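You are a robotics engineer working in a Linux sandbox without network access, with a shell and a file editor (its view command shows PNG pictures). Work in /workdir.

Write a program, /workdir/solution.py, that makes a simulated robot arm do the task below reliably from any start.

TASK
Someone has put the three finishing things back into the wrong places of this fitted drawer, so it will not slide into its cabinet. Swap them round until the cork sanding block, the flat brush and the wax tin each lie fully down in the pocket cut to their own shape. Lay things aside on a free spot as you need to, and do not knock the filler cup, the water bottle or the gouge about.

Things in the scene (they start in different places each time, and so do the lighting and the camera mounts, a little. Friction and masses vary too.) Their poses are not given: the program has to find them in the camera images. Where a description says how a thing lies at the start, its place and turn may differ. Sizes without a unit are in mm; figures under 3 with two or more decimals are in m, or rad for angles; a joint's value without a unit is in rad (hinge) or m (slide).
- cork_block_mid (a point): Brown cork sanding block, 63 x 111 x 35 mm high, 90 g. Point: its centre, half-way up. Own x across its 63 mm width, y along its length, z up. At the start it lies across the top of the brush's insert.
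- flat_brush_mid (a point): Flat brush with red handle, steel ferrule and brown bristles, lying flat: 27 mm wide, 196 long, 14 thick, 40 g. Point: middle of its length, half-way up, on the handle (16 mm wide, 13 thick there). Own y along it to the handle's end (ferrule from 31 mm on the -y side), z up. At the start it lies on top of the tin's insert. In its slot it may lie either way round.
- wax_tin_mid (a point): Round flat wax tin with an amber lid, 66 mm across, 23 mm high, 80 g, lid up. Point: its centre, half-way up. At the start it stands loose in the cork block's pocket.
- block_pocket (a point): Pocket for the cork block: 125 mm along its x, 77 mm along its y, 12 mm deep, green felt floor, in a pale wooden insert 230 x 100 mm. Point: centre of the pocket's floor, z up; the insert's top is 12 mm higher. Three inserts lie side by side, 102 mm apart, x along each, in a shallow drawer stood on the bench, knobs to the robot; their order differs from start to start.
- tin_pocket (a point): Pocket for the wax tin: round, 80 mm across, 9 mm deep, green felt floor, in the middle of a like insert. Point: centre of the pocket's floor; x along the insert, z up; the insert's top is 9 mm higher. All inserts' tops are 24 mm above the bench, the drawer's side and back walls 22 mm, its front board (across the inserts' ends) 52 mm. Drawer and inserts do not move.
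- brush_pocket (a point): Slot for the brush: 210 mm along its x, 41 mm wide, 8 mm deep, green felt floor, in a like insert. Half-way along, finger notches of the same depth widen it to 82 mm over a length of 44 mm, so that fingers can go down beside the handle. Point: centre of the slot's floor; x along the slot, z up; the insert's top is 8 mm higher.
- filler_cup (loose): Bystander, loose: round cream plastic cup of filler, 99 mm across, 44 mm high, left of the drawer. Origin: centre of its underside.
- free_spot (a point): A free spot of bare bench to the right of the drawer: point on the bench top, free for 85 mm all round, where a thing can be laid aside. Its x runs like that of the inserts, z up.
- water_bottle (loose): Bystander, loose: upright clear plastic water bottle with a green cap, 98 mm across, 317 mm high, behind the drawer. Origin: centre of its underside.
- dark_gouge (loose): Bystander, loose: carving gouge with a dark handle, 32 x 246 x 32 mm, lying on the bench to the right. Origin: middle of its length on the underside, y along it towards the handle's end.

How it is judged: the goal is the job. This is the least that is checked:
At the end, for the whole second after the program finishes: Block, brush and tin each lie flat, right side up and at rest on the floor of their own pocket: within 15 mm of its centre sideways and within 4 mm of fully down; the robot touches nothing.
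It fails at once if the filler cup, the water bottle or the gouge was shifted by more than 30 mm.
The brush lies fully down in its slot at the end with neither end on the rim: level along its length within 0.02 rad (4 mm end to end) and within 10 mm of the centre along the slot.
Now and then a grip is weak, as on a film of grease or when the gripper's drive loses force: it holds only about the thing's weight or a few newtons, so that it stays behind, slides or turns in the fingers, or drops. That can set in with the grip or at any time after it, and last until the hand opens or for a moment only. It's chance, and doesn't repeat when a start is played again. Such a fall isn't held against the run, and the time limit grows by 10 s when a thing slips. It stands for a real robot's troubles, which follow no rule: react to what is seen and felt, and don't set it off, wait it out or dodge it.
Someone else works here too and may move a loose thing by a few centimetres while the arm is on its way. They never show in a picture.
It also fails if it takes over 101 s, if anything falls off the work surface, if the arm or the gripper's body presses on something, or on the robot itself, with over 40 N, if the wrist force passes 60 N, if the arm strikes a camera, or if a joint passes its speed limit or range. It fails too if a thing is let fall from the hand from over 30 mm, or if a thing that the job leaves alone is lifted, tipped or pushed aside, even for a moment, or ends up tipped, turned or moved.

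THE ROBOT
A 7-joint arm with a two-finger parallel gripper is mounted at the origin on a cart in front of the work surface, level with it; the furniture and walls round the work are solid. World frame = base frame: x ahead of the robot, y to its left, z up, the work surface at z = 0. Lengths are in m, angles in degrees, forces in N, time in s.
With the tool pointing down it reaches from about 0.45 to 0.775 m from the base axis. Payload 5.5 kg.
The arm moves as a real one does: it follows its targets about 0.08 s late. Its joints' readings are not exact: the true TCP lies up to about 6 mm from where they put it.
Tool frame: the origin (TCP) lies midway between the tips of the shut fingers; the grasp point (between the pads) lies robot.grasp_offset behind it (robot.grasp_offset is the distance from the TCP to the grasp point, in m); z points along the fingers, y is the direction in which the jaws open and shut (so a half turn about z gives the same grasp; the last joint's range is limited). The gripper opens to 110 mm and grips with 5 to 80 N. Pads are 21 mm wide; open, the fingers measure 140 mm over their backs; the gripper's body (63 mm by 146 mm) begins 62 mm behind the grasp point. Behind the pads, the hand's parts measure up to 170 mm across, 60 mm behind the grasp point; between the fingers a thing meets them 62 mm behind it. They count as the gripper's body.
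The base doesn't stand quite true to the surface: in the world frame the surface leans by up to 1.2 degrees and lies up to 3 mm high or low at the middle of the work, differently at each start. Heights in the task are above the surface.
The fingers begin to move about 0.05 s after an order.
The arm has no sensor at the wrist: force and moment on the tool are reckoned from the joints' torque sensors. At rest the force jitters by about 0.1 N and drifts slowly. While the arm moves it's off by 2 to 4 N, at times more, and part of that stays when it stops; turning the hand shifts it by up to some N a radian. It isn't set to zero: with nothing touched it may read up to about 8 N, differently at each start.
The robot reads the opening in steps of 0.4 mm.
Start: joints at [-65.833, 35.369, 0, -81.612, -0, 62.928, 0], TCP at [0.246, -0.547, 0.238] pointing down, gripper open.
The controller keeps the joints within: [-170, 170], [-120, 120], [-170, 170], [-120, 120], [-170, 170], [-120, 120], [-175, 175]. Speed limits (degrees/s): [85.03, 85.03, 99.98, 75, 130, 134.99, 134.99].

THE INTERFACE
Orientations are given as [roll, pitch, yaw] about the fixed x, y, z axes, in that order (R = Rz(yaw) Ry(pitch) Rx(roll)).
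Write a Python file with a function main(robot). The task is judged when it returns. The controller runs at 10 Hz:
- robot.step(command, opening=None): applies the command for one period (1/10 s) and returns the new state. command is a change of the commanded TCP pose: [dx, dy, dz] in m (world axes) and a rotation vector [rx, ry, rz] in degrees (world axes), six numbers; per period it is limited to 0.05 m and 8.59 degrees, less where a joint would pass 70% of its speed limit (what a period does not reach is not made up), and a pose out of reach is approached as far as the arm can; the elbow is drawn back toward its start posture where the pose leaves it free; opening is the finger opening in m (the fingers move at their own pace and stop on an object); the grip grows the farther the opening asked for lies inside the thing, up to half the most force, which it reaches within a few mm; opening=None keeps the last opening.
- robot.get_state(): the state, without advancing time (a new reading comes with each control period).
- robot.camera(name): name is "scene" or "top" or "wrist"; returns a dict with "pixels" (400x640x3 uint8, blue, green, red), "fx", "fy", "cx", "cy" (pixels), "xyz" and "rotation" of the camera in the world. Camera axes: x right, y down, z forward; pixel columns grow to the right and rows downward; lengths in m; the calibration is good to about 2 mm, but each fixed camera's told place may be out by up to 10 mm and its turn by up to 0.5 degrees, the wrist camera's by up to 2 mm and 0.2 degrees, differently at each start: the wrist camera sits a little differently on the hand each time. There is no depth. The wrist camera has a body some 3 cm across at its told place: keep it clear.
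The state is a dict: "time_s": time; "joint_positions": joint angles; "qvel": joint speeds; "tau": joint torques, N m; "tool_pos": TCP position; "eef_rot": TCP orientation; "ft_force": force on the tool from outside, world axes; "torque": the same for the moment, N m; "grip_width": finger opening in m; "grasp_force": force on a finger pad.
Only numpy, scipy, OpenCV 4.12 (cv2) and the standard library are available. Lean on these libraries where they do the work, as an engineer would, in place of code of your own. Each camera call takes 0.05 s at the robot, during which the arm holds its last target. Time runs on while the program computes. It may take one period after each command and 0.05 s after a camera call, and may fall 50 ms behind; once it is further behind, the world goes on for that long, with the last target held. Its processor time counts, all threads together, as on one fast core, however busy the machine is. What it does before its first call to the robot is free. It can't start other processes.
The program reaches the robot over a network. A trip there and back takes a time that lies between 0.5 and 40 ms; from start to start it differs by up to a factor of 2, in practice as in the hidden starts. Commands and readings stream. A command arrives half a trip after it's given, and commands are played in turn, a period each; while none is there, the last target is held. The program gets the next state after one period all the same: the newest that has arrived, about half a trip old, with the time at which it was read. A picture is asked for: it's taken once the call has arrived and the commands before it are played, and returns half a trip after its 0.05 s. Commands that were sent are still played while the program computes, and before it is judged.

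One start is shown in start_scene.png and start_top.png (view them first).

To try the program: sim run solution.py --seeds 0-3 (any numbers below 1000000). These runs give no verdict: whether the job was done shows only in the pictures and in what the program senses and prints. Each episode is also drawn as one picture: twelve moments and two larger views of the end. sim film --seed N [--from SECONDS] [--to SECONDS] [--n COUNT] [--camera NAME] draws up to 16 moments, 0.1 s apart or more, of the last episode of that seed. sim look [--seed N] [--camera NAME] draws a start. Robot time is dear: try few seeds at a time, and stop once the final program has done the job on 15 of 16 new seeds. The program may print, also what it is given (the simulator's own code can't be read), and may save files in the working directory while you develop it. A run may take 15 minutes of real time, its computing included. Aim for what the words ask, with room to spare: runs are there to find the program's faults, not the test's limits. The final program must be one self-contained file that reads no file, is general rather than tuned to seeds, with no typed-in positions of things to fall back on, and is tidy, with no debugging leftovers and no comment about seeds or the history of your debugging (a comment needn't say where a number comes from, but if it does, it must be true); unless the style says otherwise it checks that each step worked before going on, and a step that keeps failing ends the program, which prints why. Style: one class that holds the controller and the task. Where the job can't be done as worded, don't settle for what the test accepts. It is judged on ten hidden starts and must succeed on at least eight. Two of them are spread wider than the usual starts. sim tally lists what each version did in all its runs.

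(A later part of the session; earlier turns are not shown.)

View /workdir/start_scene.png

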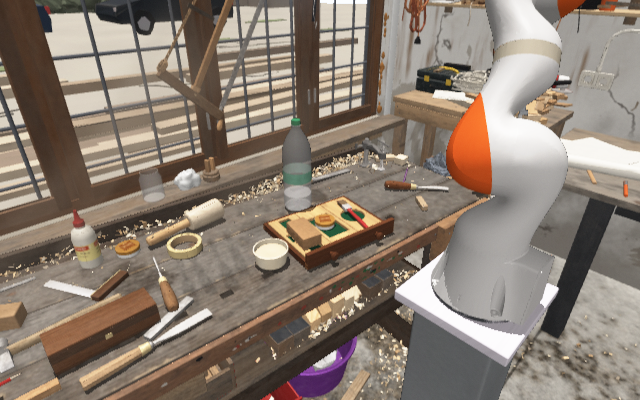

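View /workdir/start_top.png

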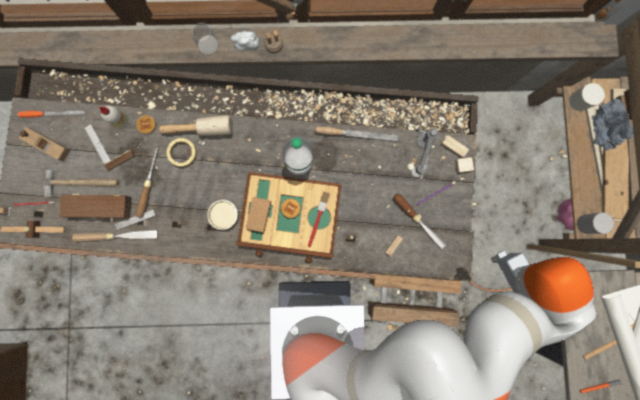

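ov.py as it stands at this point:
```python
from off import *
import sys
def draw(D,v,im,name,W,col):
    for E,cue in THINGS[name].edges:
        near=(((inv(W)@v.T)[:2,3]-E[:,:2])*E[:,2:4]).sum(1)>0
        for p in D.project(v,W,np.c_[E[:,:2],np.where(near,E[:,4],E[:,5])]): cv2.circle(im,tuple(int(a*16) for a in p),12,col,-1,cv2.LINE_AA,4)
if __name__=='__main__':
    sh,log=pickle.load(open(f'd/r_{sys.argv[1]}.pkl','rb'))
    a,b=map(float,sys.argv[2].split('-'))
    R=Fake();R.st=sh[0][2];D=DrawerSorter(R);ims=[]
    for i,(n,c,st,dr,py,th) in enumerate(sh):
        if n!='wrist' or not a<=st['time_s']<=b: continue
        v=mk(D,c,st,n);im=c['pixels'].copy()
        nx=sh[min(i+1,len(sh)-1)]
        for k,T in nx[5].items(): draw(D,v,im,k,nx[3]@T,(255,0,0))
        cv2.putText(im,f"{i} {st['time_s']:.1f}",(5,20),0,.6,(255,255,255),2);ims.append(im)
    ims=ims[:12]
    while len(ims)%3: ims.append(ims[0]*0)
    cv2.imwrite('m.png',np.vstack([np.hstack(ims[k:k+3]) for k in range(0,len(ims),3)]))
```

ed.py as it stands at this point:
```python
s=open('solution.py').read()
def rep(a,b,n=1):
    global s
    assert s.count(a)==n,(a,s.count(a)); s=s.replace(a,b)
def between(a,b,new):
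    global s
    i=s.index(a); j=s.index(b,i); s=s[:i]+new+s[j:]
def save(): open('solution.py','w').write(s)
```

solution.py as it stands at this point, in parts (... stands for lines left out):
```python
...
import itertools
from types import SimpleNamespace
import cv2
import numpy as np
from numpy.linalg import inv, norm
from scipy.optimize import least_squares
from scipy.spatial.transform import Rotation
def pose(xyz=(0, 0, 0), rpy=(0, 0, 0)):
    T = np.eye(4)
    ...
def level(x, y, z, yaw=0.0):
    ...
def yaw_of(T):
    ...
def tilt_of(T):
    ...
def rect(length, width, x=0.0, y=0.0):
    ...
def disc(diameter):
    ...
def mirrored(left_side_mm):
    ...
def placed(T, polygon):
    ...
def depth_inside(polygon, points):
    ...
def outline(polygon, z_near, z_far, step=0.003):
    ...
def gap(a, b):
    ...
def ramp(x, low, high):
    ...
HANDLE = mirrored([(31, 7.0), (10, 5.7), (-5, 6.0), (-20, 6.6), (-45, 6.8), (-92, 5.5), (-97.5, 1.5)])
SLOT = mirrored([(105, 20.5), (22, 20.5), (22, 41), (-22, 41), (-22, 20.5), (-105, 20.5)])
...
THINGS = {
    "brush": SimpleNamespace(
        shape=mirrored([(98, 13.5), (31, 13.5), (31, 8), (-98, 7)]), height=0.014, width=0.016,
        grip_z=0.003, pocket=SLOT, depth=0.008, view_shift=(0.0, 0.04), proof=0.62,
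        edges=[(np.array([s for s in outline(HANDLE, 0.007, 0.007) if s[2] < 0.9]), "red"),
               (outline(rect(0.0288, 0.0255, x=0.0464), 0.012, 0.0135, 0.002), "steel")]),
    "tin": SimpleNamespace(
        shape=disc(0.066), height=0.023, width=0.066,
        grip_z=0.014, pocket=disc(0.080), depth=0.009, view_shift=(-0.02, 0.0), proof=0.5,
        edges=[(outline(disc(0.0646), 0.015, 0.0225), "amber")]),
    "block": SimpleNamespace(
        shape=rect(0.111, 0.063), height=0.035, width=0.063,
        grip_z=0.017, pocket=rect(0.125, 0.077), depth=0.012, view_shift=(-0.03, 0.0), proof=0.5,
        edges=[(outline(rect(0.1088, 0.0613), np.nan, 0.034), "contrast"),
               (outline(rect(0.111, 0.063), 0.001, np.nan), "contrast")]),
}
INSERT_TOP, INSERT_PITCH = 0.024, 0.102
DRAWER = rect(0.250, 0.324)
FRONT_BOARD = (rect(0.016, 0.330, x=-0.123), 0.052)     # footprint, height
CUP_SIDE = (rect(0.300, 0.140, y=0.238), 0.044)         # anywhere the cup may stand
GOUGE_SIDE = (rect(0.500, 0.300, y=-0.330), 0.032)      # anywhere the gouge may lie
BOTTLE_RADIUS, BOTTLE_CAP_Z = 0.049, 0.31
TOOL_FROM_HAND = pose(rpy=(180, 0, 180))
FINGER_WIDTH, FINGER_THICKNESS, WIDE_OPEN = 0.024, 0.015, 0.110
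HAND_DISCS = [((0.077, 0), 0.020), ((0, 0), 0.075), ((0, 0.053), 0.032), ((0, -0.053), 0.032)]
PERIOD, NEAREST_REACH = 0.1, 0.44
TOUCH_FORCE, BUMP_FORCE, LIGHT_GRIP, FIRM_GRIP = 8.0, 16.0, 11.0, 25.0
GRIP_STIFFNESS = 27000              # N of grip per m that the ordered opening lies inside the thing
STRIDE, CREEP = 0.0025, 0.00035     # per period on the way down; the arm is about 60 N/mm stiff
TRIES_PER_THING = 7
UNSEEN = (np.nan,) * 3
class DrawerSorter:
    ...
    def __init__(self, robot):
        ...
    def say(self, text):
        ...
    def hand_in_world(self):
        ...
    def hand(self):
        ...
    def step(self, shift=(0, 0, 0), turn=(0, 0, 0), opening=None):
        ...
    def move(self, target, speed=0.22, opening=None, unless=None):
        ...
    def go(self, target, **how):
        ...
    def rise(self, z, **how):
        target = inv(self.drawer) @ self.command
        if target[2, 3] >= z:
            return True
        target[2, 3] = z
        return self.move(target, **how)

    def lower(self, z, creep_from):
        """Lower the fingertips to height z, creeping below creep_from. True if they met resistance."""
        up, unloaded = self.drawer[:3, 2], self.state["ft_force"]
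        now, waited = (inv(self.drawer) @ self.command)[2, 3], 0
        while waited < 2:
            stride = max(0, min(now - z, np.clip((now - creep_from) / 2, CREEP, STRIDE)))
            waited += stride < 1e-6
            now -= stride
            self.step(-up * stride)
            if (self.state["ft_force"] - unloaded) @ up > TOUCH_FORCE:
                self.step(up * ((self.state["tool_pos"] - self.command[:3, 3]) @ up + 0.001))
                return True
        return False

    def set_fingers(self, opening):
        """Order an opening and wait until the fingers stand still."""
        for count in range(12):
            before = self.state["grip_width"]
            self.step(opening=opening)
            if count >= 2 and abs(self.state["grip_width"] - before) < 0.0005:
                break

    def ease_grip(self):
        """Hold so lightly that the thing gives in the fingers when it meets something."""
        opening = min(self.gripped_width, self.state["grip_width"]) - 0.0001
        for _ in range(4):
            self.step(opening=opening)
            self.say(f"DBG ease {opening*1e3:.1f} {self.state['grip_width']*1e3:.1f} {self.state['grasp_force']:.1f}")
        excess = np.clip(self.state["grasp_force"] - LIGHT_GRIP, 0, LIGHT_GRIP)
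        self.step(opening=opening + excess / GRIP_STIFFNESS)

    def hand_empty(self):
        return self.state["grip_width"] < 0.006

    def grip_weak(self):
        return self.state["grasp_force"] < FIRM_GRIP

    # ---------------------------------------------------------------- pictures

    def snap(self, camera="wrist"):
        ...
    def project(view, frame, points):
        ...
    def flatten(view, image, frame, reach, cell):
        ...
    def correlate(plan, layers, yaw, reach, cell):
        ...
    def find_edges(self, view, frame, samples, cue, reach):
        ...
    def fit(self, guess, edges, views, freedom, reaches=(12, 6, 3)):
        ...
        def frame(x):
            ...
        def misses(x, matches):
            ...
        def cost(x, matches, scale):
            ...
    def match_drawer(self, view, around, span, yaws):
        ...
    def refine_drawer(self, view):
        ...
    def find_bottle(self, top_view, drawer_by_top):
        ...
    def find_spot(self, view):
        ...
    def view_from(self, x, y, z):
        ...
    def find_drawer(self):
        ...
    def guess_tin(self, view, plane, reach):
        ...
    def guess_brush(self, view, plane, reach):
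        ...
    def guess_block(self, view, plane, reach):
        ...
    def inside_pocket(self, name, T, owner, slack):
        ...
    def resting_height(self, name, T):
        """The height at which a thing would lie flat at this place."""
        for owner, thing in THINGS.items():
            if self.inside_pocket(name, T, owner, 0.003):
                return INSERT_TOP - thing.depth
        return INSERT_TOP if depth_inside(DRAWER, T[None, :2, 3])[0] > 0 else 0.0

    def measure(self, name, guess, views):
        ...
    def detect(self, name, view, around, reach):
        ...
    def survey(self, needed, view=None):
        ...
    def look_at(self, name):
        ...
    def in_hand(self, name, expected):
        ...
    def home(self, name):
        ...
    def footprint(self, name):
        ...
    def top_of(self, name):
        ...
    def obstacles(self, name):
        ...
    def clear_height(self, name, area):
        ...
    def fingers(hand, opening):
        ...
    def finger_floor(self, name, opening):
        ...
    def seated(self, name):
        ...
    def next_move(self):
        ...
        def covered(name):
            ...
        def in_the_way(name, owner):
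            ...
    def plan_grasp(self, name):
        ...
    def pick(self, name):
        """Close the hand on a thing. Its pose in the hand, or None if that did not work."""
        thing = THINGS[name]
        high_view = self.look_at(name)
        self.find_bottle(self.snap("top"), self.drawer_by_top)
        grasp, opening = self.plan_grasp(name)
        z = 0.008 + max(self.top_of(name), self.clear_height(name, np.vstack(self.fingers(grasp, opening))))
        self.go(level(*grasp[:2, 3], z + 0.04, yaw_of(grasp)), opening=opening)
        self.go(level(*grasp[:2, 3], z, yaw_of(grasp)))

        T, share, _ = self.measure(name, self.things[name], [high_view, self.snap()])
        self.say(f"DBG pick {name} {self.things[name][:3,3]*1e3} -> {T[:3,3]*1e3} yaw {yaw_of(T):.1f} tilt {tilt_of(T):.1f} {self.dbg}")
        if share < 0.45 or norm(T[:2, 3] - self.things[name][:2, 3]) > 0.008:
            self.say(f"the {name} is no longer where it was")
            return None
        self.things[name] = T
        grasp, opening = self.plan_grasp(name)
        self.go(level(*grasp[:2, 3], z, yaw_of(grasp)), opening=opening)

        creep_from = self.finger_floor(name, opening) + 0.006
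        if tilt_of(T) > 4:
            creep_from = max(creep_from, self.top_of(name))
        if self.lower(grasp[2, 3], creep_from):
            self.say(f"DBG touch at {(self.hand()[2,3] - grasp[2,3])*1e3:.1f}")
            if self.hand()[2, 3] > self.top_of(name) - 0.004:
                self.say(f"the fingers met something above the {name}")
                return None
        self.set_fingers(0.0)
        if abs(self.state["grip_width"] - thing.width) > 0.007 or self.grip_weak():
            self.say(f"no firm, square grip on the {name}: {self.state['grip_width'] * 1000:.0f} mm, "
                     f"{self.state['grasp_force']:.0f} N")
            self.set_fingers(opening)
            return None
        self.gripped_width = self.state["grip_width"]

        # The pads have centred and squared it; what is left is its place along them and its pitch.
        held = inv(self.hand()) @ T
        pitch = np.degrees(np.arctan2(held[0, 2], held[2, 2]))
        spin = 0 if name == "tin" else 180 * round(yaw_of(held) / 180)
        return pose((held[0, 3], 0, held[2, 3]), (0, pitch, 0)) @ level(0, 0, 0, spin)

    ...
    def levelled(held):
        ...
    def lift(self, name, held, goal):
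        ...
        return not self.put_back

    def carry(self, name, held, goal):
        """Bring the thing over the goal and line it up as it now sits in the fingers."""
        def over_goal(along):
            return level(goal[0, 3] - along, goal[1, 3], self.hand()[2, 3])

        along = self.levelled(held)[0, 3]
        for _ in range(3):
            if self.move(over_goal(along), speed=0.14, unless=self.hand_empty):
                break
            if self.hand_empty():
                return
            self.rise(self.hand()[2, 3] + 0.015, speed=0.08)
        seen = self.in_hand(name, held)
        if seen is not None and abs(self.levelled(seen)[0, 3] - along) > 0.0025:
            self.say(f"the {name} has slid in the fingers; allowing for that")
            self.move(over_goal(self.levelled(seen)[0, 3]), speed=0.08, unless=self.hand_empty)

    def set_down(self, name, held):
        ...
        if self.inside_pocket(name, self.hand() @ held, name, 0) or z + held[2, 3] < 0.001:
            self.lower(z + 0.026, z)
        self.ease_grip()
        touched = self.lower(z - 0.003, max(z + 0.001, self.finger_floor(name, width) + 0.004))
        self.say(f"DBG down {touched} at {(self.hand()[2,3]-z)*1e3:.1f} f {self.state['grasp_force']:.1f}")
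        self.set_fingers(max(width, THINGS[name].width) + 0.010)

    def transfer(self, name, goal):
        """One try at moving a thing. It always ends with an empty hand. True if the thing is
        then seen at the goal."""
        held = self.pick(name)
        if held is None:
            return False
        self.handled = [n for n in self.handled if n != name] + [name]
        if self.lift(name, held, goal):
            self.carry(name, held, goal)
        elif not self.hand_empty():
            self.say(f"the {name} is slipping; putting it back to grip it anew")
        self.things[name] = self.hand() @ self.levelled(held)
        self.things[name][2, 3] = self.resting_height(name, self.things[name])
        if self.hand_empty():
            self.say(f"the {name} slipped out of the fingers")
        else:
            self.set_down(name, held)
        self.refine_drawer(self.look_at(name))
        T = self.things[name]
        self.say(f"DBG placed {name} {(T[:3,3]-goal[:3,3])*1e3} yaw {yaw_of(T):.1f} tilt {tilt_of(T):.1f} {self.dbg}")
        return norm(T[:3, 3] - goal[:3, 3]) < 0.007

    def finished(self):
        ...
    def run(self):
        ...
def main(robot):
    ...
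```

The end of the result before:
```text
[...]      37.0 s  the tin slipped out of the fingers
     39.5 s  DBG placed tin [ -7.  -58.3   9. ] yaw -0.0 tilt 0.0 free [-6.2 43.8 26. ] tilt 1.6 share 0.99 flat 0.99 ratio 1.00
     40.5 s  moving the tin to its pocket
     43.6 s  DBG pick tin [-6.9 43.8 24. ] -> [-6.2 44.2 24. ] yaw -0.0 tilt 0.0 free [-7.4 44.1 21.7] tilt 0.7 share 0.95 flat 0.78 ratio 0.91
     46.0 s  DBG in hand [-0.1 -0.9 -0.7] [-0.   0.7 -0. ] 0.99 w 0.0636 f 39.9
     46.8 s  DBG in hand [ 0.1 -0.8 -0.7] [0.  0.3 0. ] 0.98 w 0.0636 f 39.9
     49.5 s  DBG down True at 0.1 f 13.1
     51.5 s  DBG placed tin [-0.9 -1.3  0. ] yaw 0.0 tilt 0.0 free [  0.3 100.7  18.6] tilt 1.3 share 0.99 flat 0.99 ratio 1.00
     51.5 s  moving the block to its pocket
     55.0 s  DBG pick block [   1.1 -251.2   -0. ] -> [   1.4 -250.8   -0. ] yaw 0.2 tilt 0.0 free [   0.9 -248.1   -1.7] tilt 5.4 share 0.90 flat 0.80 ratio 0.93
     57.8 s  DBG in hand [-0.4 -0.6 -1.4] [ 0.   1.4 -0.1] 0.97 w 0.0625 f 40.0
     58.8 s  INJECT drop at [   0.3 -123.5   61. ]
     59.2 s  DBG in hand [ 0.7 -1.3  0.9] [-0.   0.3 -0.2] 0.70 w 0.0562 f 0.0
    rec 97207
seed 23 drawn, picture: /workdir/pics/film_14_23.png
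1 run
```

```bash
cd /workdir; sim film --seed 2 --from 11.2 --to 12.7 --n 16 --camera wrist; python3 ov.py 55009 13-32
```

View /workdir/m.png

```text
picture: /workdir/pics/part_0_2.png
Traceback (most recent call last):
  File "/workdir/ov.py", line 15, in <module>
    for k,T in nx[5].items(): draw(D,v,im,k,nx[3]@T,(255,0,0))
                              ~~~~^^^^^^^^^^^^^^^^^^^^^^^^^^^^
  File "/workdir/ov.py", line 6, in draw
    for p in D.project(v,W,np.c_[E[:,:2],np.where(near,E[:,4],E[:,5])]): cv2.circle(im,tuple(int(a*16) for a in p),12,col,-1,cv2.LINE_AA,4)
                                                                                       ~~~~~^^^^^^^^^^^^^^^^^^^^^^
  File "/workdir/ov.py", line 6, in <genexpr>
    for p in D.project(v,W,np.c_[E[:,:2],np.where(near,E[:,4],E[:,5])]): cv2.circle(im,tuple(int(a*16) for a in p),12,col,-1,cv2.LINE_AA,4)
                                                                                             ~~~^^^^^^
ValueError: cannot convert float NaN to integer
```

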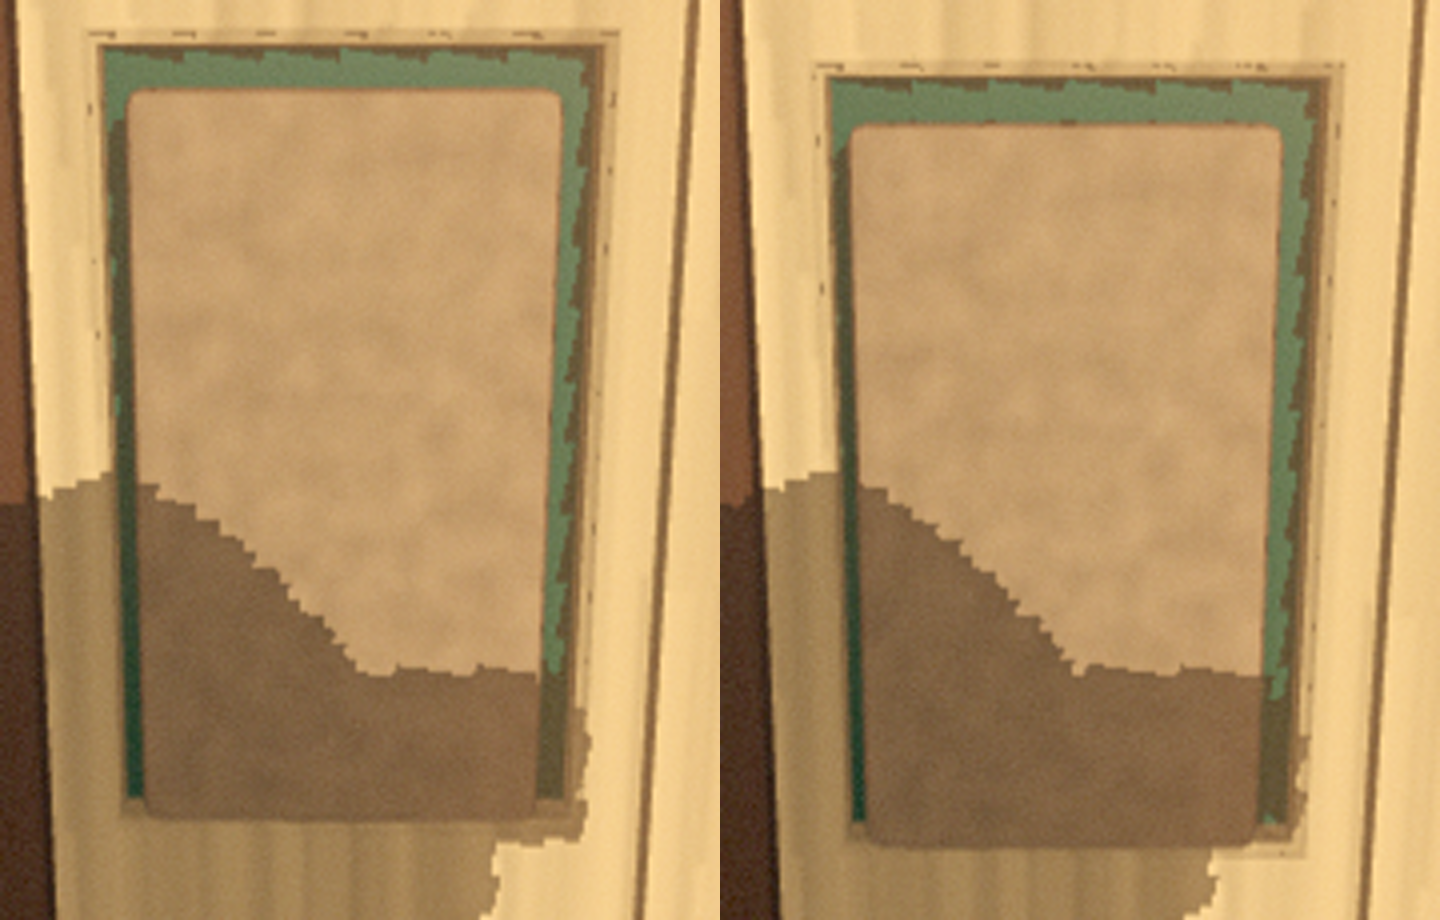

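```bash
cd /workdir; sed -i 's/E\[:,5\])\]): cv2.circle/E[:,5])]): np.isfinite(p).all() and cv2.circle/' ov.py; python3 ov.py 55009 13-32
```

View /workdir/pics/part_0_2.png

View /workdir/m.png

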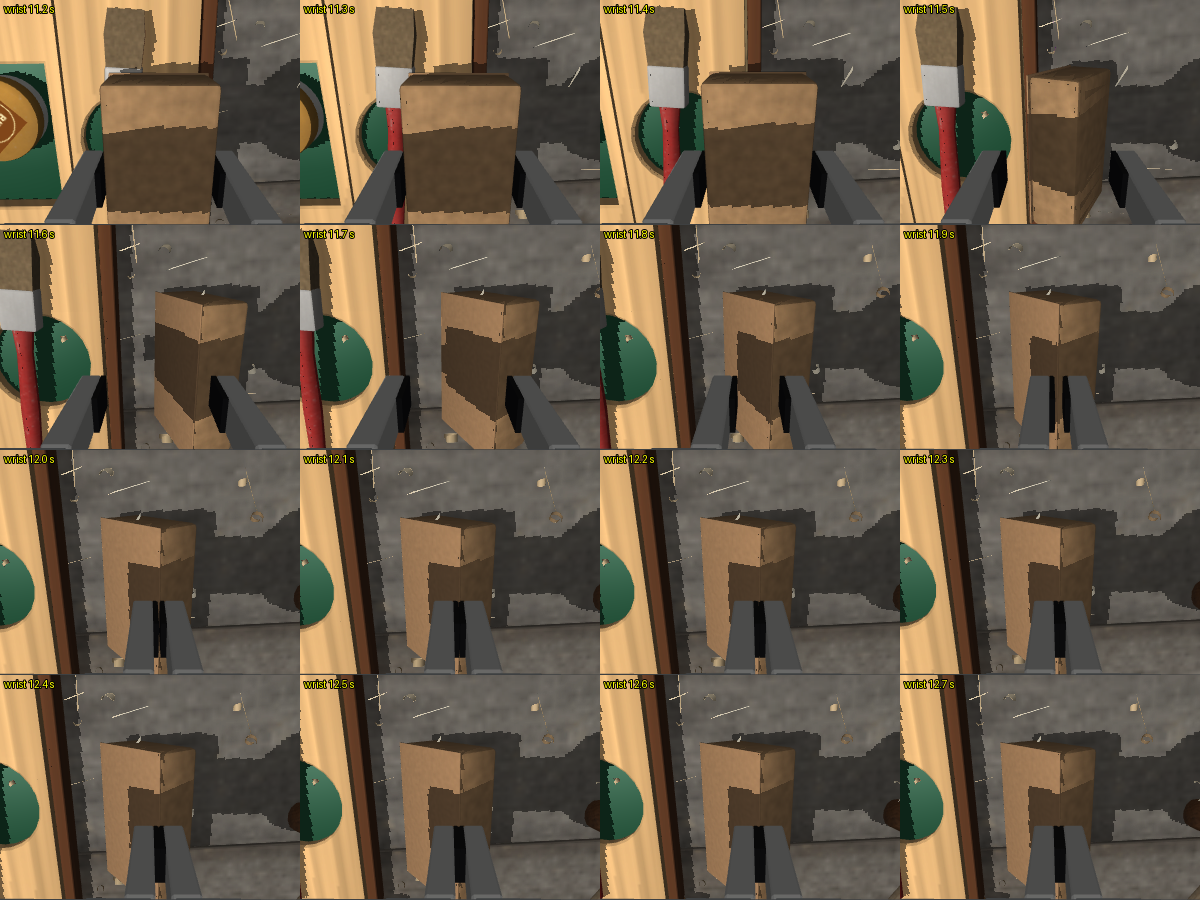

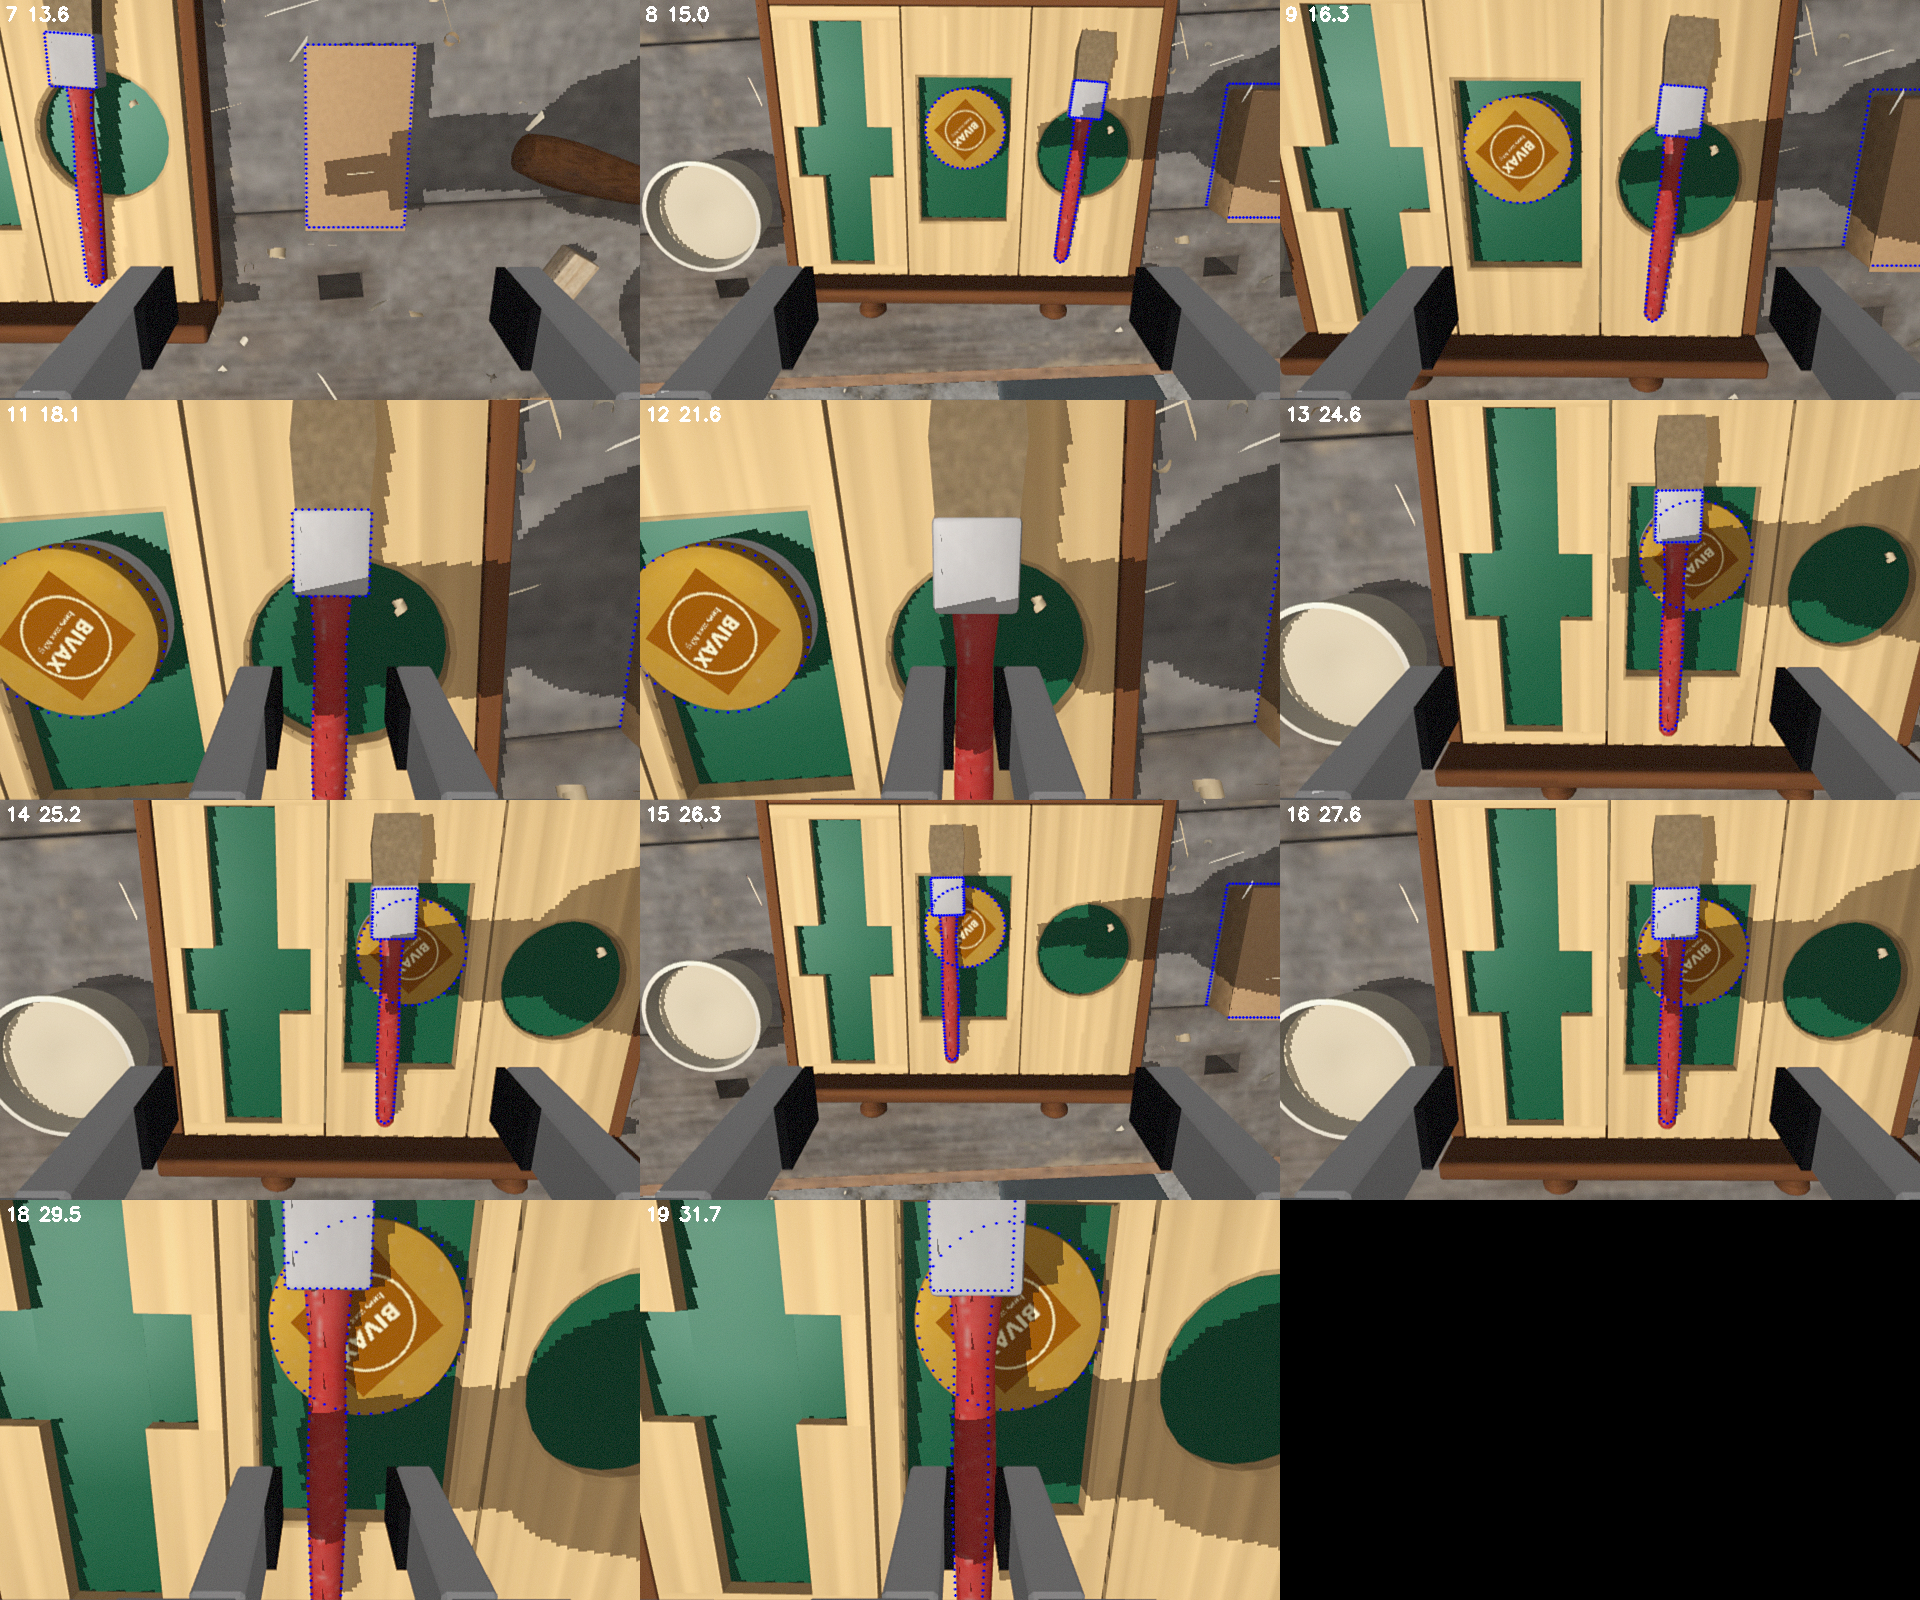

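```bash
cd /workdir; python3 - <<'E'
from ed import *
between("    def lower(","    def set_fingers",'''    def lower(self, z, creep_from, loaded=False):
        """Lower the fingertips to height z, creeping below creep_from; stop at a touch. A load may
        be pressed harder until then, which turns it level, and the arm stops if it is lost."""
        up, unloaded = self.drawer[:3, 2], self.state["ft_force"]
        now, waited = (inv(self.drawer) @ self.command)[2, 3], 0
        while waited < 2 and not (loaded and self.pads_idle()):
            stride = max(0, min(now - z, np.clip((now - creep_from) / 2, CREEP, STRIDE)))
            waited += stride < 1e-6
            now -= stride
            self.step(-up * stride)
            limit = BUMP_FORCE if loaded and now > creep_from + 0.002 else TOUCH_FORCE
            if (self.state["ft_force"] - unloaded) @ up > limit:
                self.step(up * ((self.state["tool_pos"] - self.command[:3, 3]) @ up + 0.001))
                return

''')
between("    def hand_empty","    def grip_weak",'''    def pads_idle(self):
        return self.state["grasp_force"] < 0.5

    def load_lost(self):
        """True if the hand is empty. When the pads feel nothing, the fingers shut to make sure."""
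        if self.pads_idle():
            self.set_fingers(0.0)
        return self.state["grip_width"] < 0.006

''')
rep('''        if self.lower(grasp[2, 3], creep_from):
            self.say(f"DBG touch at {(self.hand()[2,3] - grasp[2,3])*1e3:.1f}")
            if self.hand()[2, 3] > self.top_of(name) - 0.004:
                self.say(f"the fingers met something above the {name}")
                return None
''','''        self.lower(grasp[2, 3], creep_from)
        self.say(f"DBG reached {(self.hand()[2,3] - grasp[2,3])*1e3:.1f} slide {(inv(T)@grasp)[0,3]*1e3:.0f} open {opening*1e3:.0f}")
        if self.hand()[2, 3] > self.top_of(name) - 0.004:
            self.say(f"the fingers met something above the {name}")
            return None
''')
rep('''        for owner, thing in THINGS.items():
            if self.inside''','''        if name in self.handled:    # it may have been dropped on one of the others
            for other in set(THINGS) - set(self.handled[self.handled.index(name):]):
                if depth_inside(self.footprint(other), T[None, :2, 3])[0] > 0:
                    return self.top_of(other)
        for owner, thing in THINGS.items():
            if self.inside''')
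between("    def lift(","    def transfer(",'''    def safe_height(self, name, held, goal):
        """Hand height at which the load just clears everything on the straight way to the goal."""
        thing = THINGS[name]
        load = np.vstack([placed(held, thing.shape), *self.fingers(np.eye(4), thing.width)])
        lowest = held[2, 3] + (thing.shape @ held[2, :2]).min()
        return self.clear_height(name, np.vstack([placed(self.hand(), load), placed(goal, load)])) + 0.012 - lowest

    def lift(self, name, held, goal):
        """Raise the thing for the way to the goal. False if it did not come along as it was gripped."""
        z = max(self.safe_height(name, held, goal), self.hand()[2, 3] + 0.018)
        if not self.rise(z, speed=0.08, unless=self.grip_weak):
            return False
        seen = self.in_hand(name, held)
        steady = seen is not None and tilt_of(inv(held) @ seen) < 7 and seen[2, 3] > held[2, 3] - 0.008
        self.put_back = not steady and not self.put_back    # never twice running
        return not self.put_back

    def carry(self, name, held, goal):
        """Bring the thing over the goal. After a bump or a change in the grip, stop, see how it now
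        sits in the fingers and allow for that."""
        along, sag = self.levelled(held)[0, 3], 0.0
        for _ in range(4):
            weak = self.grip_weak()
            arrived = self.move(level(goal[0, 3] - along, goal[1, 3], self.hand()[2, 3]), speed=0.12,
                                unless=lambda: self.pads_idle() or self.grip_weak() != weak)
            if self.load_lost():
                return
            seen = self.in_hand(name, held)
            now_along = along if seen is None else self.levelled(seen)[0, 3]
            if arrived and abs(now_along - along) < 0.0025:
                return
            self.say(f"the {name} has shifted in the fingers; allowing for that")
            along = now_along
            if not arrived:
                z = self.hand()[2, 3]
                needed = z + 0.012 if seen is None else self.safe_height(name, seen, goal)
                self.rise(np.clip(needed, z + 0.003, z + 0.025), speed=0.08)

    def set_down(self, name, held):
        """Lower the held thing until it bears on whatever is below, and let go. False if it was
        lost before that."""
        held = self.levelled(held)
        for _ in range(3):
            if self.load_lost():
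                return False
            width, T = self.state["grip_width"], self.hand() @ held
            rest = self.resting_height(name, T)
            z, floor = rest - held[2, 3], self.finger_floor(name, width)
            below = [top for shape, top in self.obstacles(name) if gap(placed(T, THINGS[name].shape), shape) < 0]
            self.lower(z + max([rest, *below]) - rest + 0.026, floor + 0.004, loaded=True)
            if not self.pads_idle():
                self.ease_grip()
                self.lower(z - 0.003, max(z + 0.001, floor + 0.004), loaded=True)
            if not self.pads_idle():
                break
        self.say(f"DBG down at {(self.hand()[2,3]-z)*1e3:.1f} f {self.state['grasp_force']:.1f}")
        self.set_fingers(max(width, THINGS[name].width) + 0.010)
        return True

''')
rep("along, sag = self.levelled(held)[0, 3], 0.0","along = self.levelled(held)[0, 3]")
rep("        elif not self.hand_empty():","        elif not self.load_lost():")
rep('''        if self.hand_empty():
            self.say(f"the {name} slipped out of the fingers")
        else:
            self.set_down(name, held)
''','''        if not self.set_down(name, held):
            self.say(f"the {name} slipped out of the fingers")
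''')
rep('''            self.say(f"DBG ease {opening*1e3:.1f} {self.state['grip_width']*1e3:.1f} {self.state['grasp_force']:.1f}")
''','')
save()
E
mk(){ (cat solution.py wrap.py; sed "s/=PLAN /=$1 /" inj.py) > $2; }
mk "[('tin',1,0.045),('block',1,-.115)]" devB.py;  mk "[('block',-1,-.04),('brush',1,.075)]" devA.py
sim run devB.py --seeds 23 | cut -c1-200;  sim run devA.py --seeds 2 | cut -c1-200
```

```text
seed 23: ran (77.51 s, 1.16 s of it while the program computed)
  peaks (forces smoothed over 0.04 s; joint_speed as a share of its limit): {'wrist_N': 18.73, 'joint_speed': 0.51}
  printed:
      3.4 s  DBG bottle [188.  -4.] spot [   1. -250.] {'tin': 0.102, 'brush': 0, 'block': -0.102} [486.7 107.4   0.5]
      3.4 s  moving the block aside
      6.5 s  DBG pick block [ 9.1  1.1 24. ] -> [ 9.   1.4 24. ] yaw -6.2 tilt 0.0 free [ 8.7  2.3 23.1] tilt 1.9 share 0.83 flat 0.76 ratio 0.97
      8.2 s  DBG reached -0.0 slide 0 open 83
      9.2 s  DBG in hand [-0.6 -0.7 -1. ] [-0.   1.5 -0.2] 0.90 w 0.0625 f 40.0
     11.6 s  DBG in hand [-0.8 -0.7 -1.2] [0.  1.8 0.1] 0.97 w 0.0625 f 40.0
     15.2 s  DBG down at -0.6 f 11.1
     17.3 s  DBG placed block [-0.2 -1.4 -0. ] yaw 0.2 tilt 0.0 free [   0.1 -250.9   -2.2] tilt 1.1 share 0.98 flat 0.97 ratio 0.99
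     17.3 s  moving the brush to its pocket
     20.6 s  DBG pick brush [  2.7 102.   24. ] -> [  2.6 102.9  24. ] yaw 10.3 tilt 0.0 free [  1.6 103.   19.1] tilt 1.3 share 0.92 flat 0.71 ratio 0.82
     22.2 s  DBG reached -0.0 slide -0 open 36
     23.1 s  DBG in hand [-0.6 -0.8 -3.8] [-0.1 -0.1 -0. ] 0.93 w 0.0137 f 40.0
     24.2 s  DBG in hand [ 0.9 -0.8 -4.7] [-0.2 -4.3  0.2] 0.91 w 0.0137 f 40.0
     26.8 s  DBG down at 0.6 f 13.9
     28.9 s  DBG placed brush [-0.5 -0.6 -0. ] yaw -0.1 tilt 0.0 free [-65.9   1.9  29.9] tilt 2.5 share 0.58 flat 0.57 ratio 1.01
     28.9 s  moving the tin to its pocket
     31.9 s  DBG pick tin [-23.  -99.4  12. ] -> [-22.2 -98.8  12. ] yaw 0.0 tilt 0.0 free [-23.6 -98.8   9.6] tilt 1.2 share 0.90 flat 0.73 ratio 0.92
     34.6 s  DBG reached 0.0 slide 0 open 86
     36.1 s  the tin slipped out of the fingers
     37.7 s  DBG placed tin [ -24.2 -197.6   -3. ] yaw -0.0 tilt 0.0 free [-23.3 -95.4  14.6] tilt 1.1 share 0.98 flat 0.98 ratio 1.00
     38.9 s  moving the tin to its pocket
     42.0 s  DBG pick tin [-24.6 -95.6  12. ] -> [-23.8 -95.   12. ] yaw 0.0 tilt 0.0 free [-25.2 -94.8   9.6] tilt 1.9 share 0.91 flat 0.76 ratio 0.91
     44.8 s  DBG reached -0.0 slide 0 open 86
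     45.8 s  DBG in hand [-0.1 -0.8 -0.9] [0.1 0.6 0. ] 0.99 w 0.0636 f 39.8
     47.0 s  INJECT drop at [-6.  52.1 56. ]
     48.1 s  the tin slipped out of the fingers
     49.7 s  DBG placed tin [  1.2 -10.6   9. ] yaw 0.0 tilt 0.0 free [ 0.6 89.8 21. ] tilt 5.9 share 0.96 flat 0.92 ratio 0.95
     50.8 s  moving the tin to its pocket
     53.9 s  DBG pick tin [ 1.6 92.1 24. ] -> [ 0.3 89.8 18. ] yaw -0.0 tilt 8.4 free [ 0.3 89.8 18. ] tilt 8.4 share 0.93 flat 0.39 ratio 0.63
     59.3 s  DBG reached -0.0 slide 0 open 86
     60.2 s  DBG in hand [-0.7 -0.   3.7] [-0.1  6.2 -0. ] 0.89 w 0.0640 f 39.7
     60.9 s  DBG in hand [-0.8 -0.   3.6] [-0.1  6.4 -0. ] 0.90 w 0.0640 f 39.7
     62.6 s  DBG down at 2.5 f 15.6
     64.6 s  DBG placed tin [-0.3 -2.6  0. ] yaw -0.0 tilt 0.0 free [ 0.9 99.5 18.5] tilt 1.7 share 0.99 flat 0.98 ratio 1.00
     64.6 s  moving the block to its pocket
     68.1 s  DBG pick block [   1.3 -251.1   -0. ] -> [   1.6 -250.7   -0. ] yaw 0.2 tilt 0.0 free [   1.1 -247.7   -1.5] tilt 5.8 share 0.89 flat 0.78 ratio 0.93
     69.8 s  DBG reached -0.0 slide -0 open 83
     70.9 s  DBG in hand [-0.3 -0.6 -1. ] [-0.   1.5 -0.1] 0.97 w 0.0625 f 40.0
     72.2 s  INJECT drop at [   0.1 -108.6   61. ]
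     73.3 s  the block slipped out of the fingers
     74.9 s  DBG placed block [1.6 3.  0. ] yaw -4.2 tilt 0.0 free [  2.4 -96.1  15.7] tilt 5.5 share 0.95 flat 0.93 ratio 0.98
     76.0 s  all three lie in their pockets, off centre by 1.9 mm (brush), 3.2 mm (tin), 3.6 mm (block)
    rec 97207
seed 23 drawn, picture: /workdir/pics/film_15_23.png
1 run
seed 2: ran (97.36 s, 1.54 s of it while the program computed)
  peaks (forces smoothed over 0.04 s; joint_speed as a share of its limit): {'wrist_N': 16.93, 'joint_speed': 0.43}
  printed:
      3.6 s  DBG bottle [192.   0.] spot [   1. -250.] {'brush': 0.102, 'block': 0, 'tin': -0.102} [530.2 104.6  -2.6]
      3.6 s  moving the block aside
      6.8 s  DBG pick block [  8.  100.9  24. ] -> [  7.9 101.3  24. ] yaw -2.0 tilt 0.0 free [  7.6 102.2  23.2] tilt 1.7 share 0.88 flat 0.87 ratio 0.99
      8.6 s  DBG reached -0.0 slide 0 open 83
      9.6 s  DBG in hand [-0.6 -0.8 -2.5] [ 0.   0.3 -0.1] 0.98 w 0.0625 f 40.0
     11.0 s  INJECT drop at [  5.1 -43.4  67. ]
     11.7 s  DBG in hand [-2.3  0.5 -0.4] [-0.1  3.9 -0.2] 0.35 w 0.0229 f 35.5
     11.7 s  the block has shifted in the fingers; allowing for that
     13.6 s  the block slipped out of the fingers
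     15.1 s  DBG placed block [ -0.5 171.   30.9] yaw 0.7 tilt 10.5 free [  0.5 -79.   30.9] tilt 10.5 share 0.85 flat 0.73 ratio 0.84
     16.3 s  moving the block aside
     19.6 s  DBG pick block [ -1.7 -74.6  24. ] -> [  0.4 -77.4  30.9] yaw 0.9 tilt 7.2 free [  0.4 -77.4  30.9] tilt 7.2 share 0.89 flat 0.51 ratio 0.79
     25.8 s  DBG reached -0.0 slide 0 open 83
     26.8 s  DBG in hand [-0.1 -1.1  5.6] [0.  3.3 0.2] 0.90 w 0.0625 f 37.4
     28.6 s  DBG in hand [-0.3 -1.   3.7] [-0.1  1.4  0. ] 0.98 w 0.0625 f 37.4
     33.2 s  DBG down at -3.0 f 10.3
     35.3 s  DBG placed block [ 1.5 -1.7 -0. ] yaw 0.1 tilt 0.0 free [   1.8 -251.1   -2. ] tilt 1.7 share 0.97 flat 0.96 ratio 0.99
     35.3 s  moving the brush to its pocket
     38.5 s  DBG pick brush [  -0.7 -104.2   24. ] -> [  -0.5 -104.2   24. ] yaw 2.8 tilt 0.0 free [  -0.8 -104.7   23.3] tilt 2.8 share 0.92 flat 0.91 ratio 0.98
     40.9 s  DBG reached -0.0 slide 0 open 36
     41.5 s  the brush is slipping; putting it back to grip it anew
     42.9 s  DBG down at 0.4 f 11.8
     44.9 s  DBG placed brush [  -0.5 -207.2    8. ] yaw 2.7 tilt 0.0 free [ -67.1 -107.2   30.8] tilt 1.6 share 0.58 flat 0.53 ratio 1.00
     46.0 s  moving the brush to its pocket
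     49.1 s  DBG pick brush [   0.  -105.3   24. ] -> [   0.2 -105.1   24. ] yaw 2.8 tilt 0.0 free [  -0.1 -105.4   23.6] tilt 1.7 share 0.93 flat 0.91 ratio 0.99
     51.5 s  DBG reached -0.0 slide 0 open 36
     52.5 s  DBG in hand [-0.6 -0.9 -2.4] [-0.   0.7  0.1] 0.94 w 0.0141 f 40.0
     54.1 s  INJECT drop at [ 0.  80.9 50. ]
     55.1 s  the brush slipped out of the fingers
     56.7 s  DBG placed brush [-0.8 -4.8  0. ] yaw 6.1 tilt 0.0 free [-68.7  87.8  27.6] tilt 0.8 share 0.57 flat 0.56 ratio 1.01
     56.7 s  moving the brush to its pocket
     59.1 s  DBG pick brush [-0.5 97.2 16. ] -> [-0.8 97.7 16. ] yaw 6.4 tilt 0.0 free [-1.4 97.8 13.3] tilt 0.3 share 0.89 flat 0.83 ratio 0.94
     63.5 s  DBG reached -0.0 slide -0 open 36
     64.5 s  DBG in hand [ 0.1 -1.  -2.5] [ 0.  -2.1 -0.3] 0.94 w 0.0141 f 40.0
     65.1 s  DBG in hand [ 0.1 -1.  -2.3] [-0.  -2.1 -0.3] 0.92 w 0.0141 f 40.0
     67.5 s  DBG down at 0.1 f 11.9
     69.5 s  DBG placed brush [ 0.3 -1.6 -0. ] yaw -0.6 tilt 0.0 free [-64.   99.3  28.8] tilt 2.8 share 0.57 flat 0.57 ratio 1.02
     69.5 s  moving the tin to its pocket
     72.4 s  DBG pick tin [22.  -0.1 12. ] -> [22.6  0.5 12. ] yaw 0.0 tilt 0.0 free [21.4  0.6  9.9] tilt 1.3 share 0.91 flat 0.79 ratio 0.92
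     75.1 s  DBG reached -0.0 slide -0 open 86
     76.1 s  DBG in hand [-0.5 -0.8 -1.1] [0.  1.3 0. ] 0.98 w 0.0640 f 39.8
     77.3 s  DBG in hand [-0.7 -0.8 -1.6] [0.  1.5 0. ] 0.99 w 0.0640 f 39.8
     79.7 s  DBG down at -0.1 f 13.0
     81.7 s  DBG placed tin [-0.5 -1.4  0. ] yaw -0.0 tilt 0.0 free [   0.4 -102.7   17.3] tilt 2.8 share 0.99 flat 0.98 ratio 0.99
     81.7 s  moving the block to its pocket
     84.7 s  DBG pick block [   3.4 -251.5   -0. ] -> [   3.6 -251.1   -0. ] yaw 0.2 tilt 0.0 free [   3.1 -248.3   -1.9] tilt 5.5 share 0.90 flat 0.75 ratio 0.93
     86.4 s  DBG reached -0.0 slide 0 open 83
     87.6 s  DBG in hand [-0.6 -0.9 -1.5] [ 0.1  2.  -0.1] 0.95 w 0.0625 f 40.0
     90.0 s  DBG in hand [-0.3 -1.  -0.2] [0.  2.4 0.1] 0.93 w 0.0625 f 40.0
     92.9 s  DBG down at 0.5 f 10.9
     94.9 s  DBG placed block [ 0.2 -1.4 -0. ] yaw -0.0 tilt 0.0 free [ 0.6 -0.6 12.9] tilt 1.4 share 0.97 flat 0.97 ratio 1.00
     95.8 s  all three lie in their pockets, off centre by 2.7 mm (brush), 1.9 mm (tin), 1.7 mm (block)
    rec 55009
seed 2 drawn, picture: /workdir/pics/film_16_2.png
1 run
```

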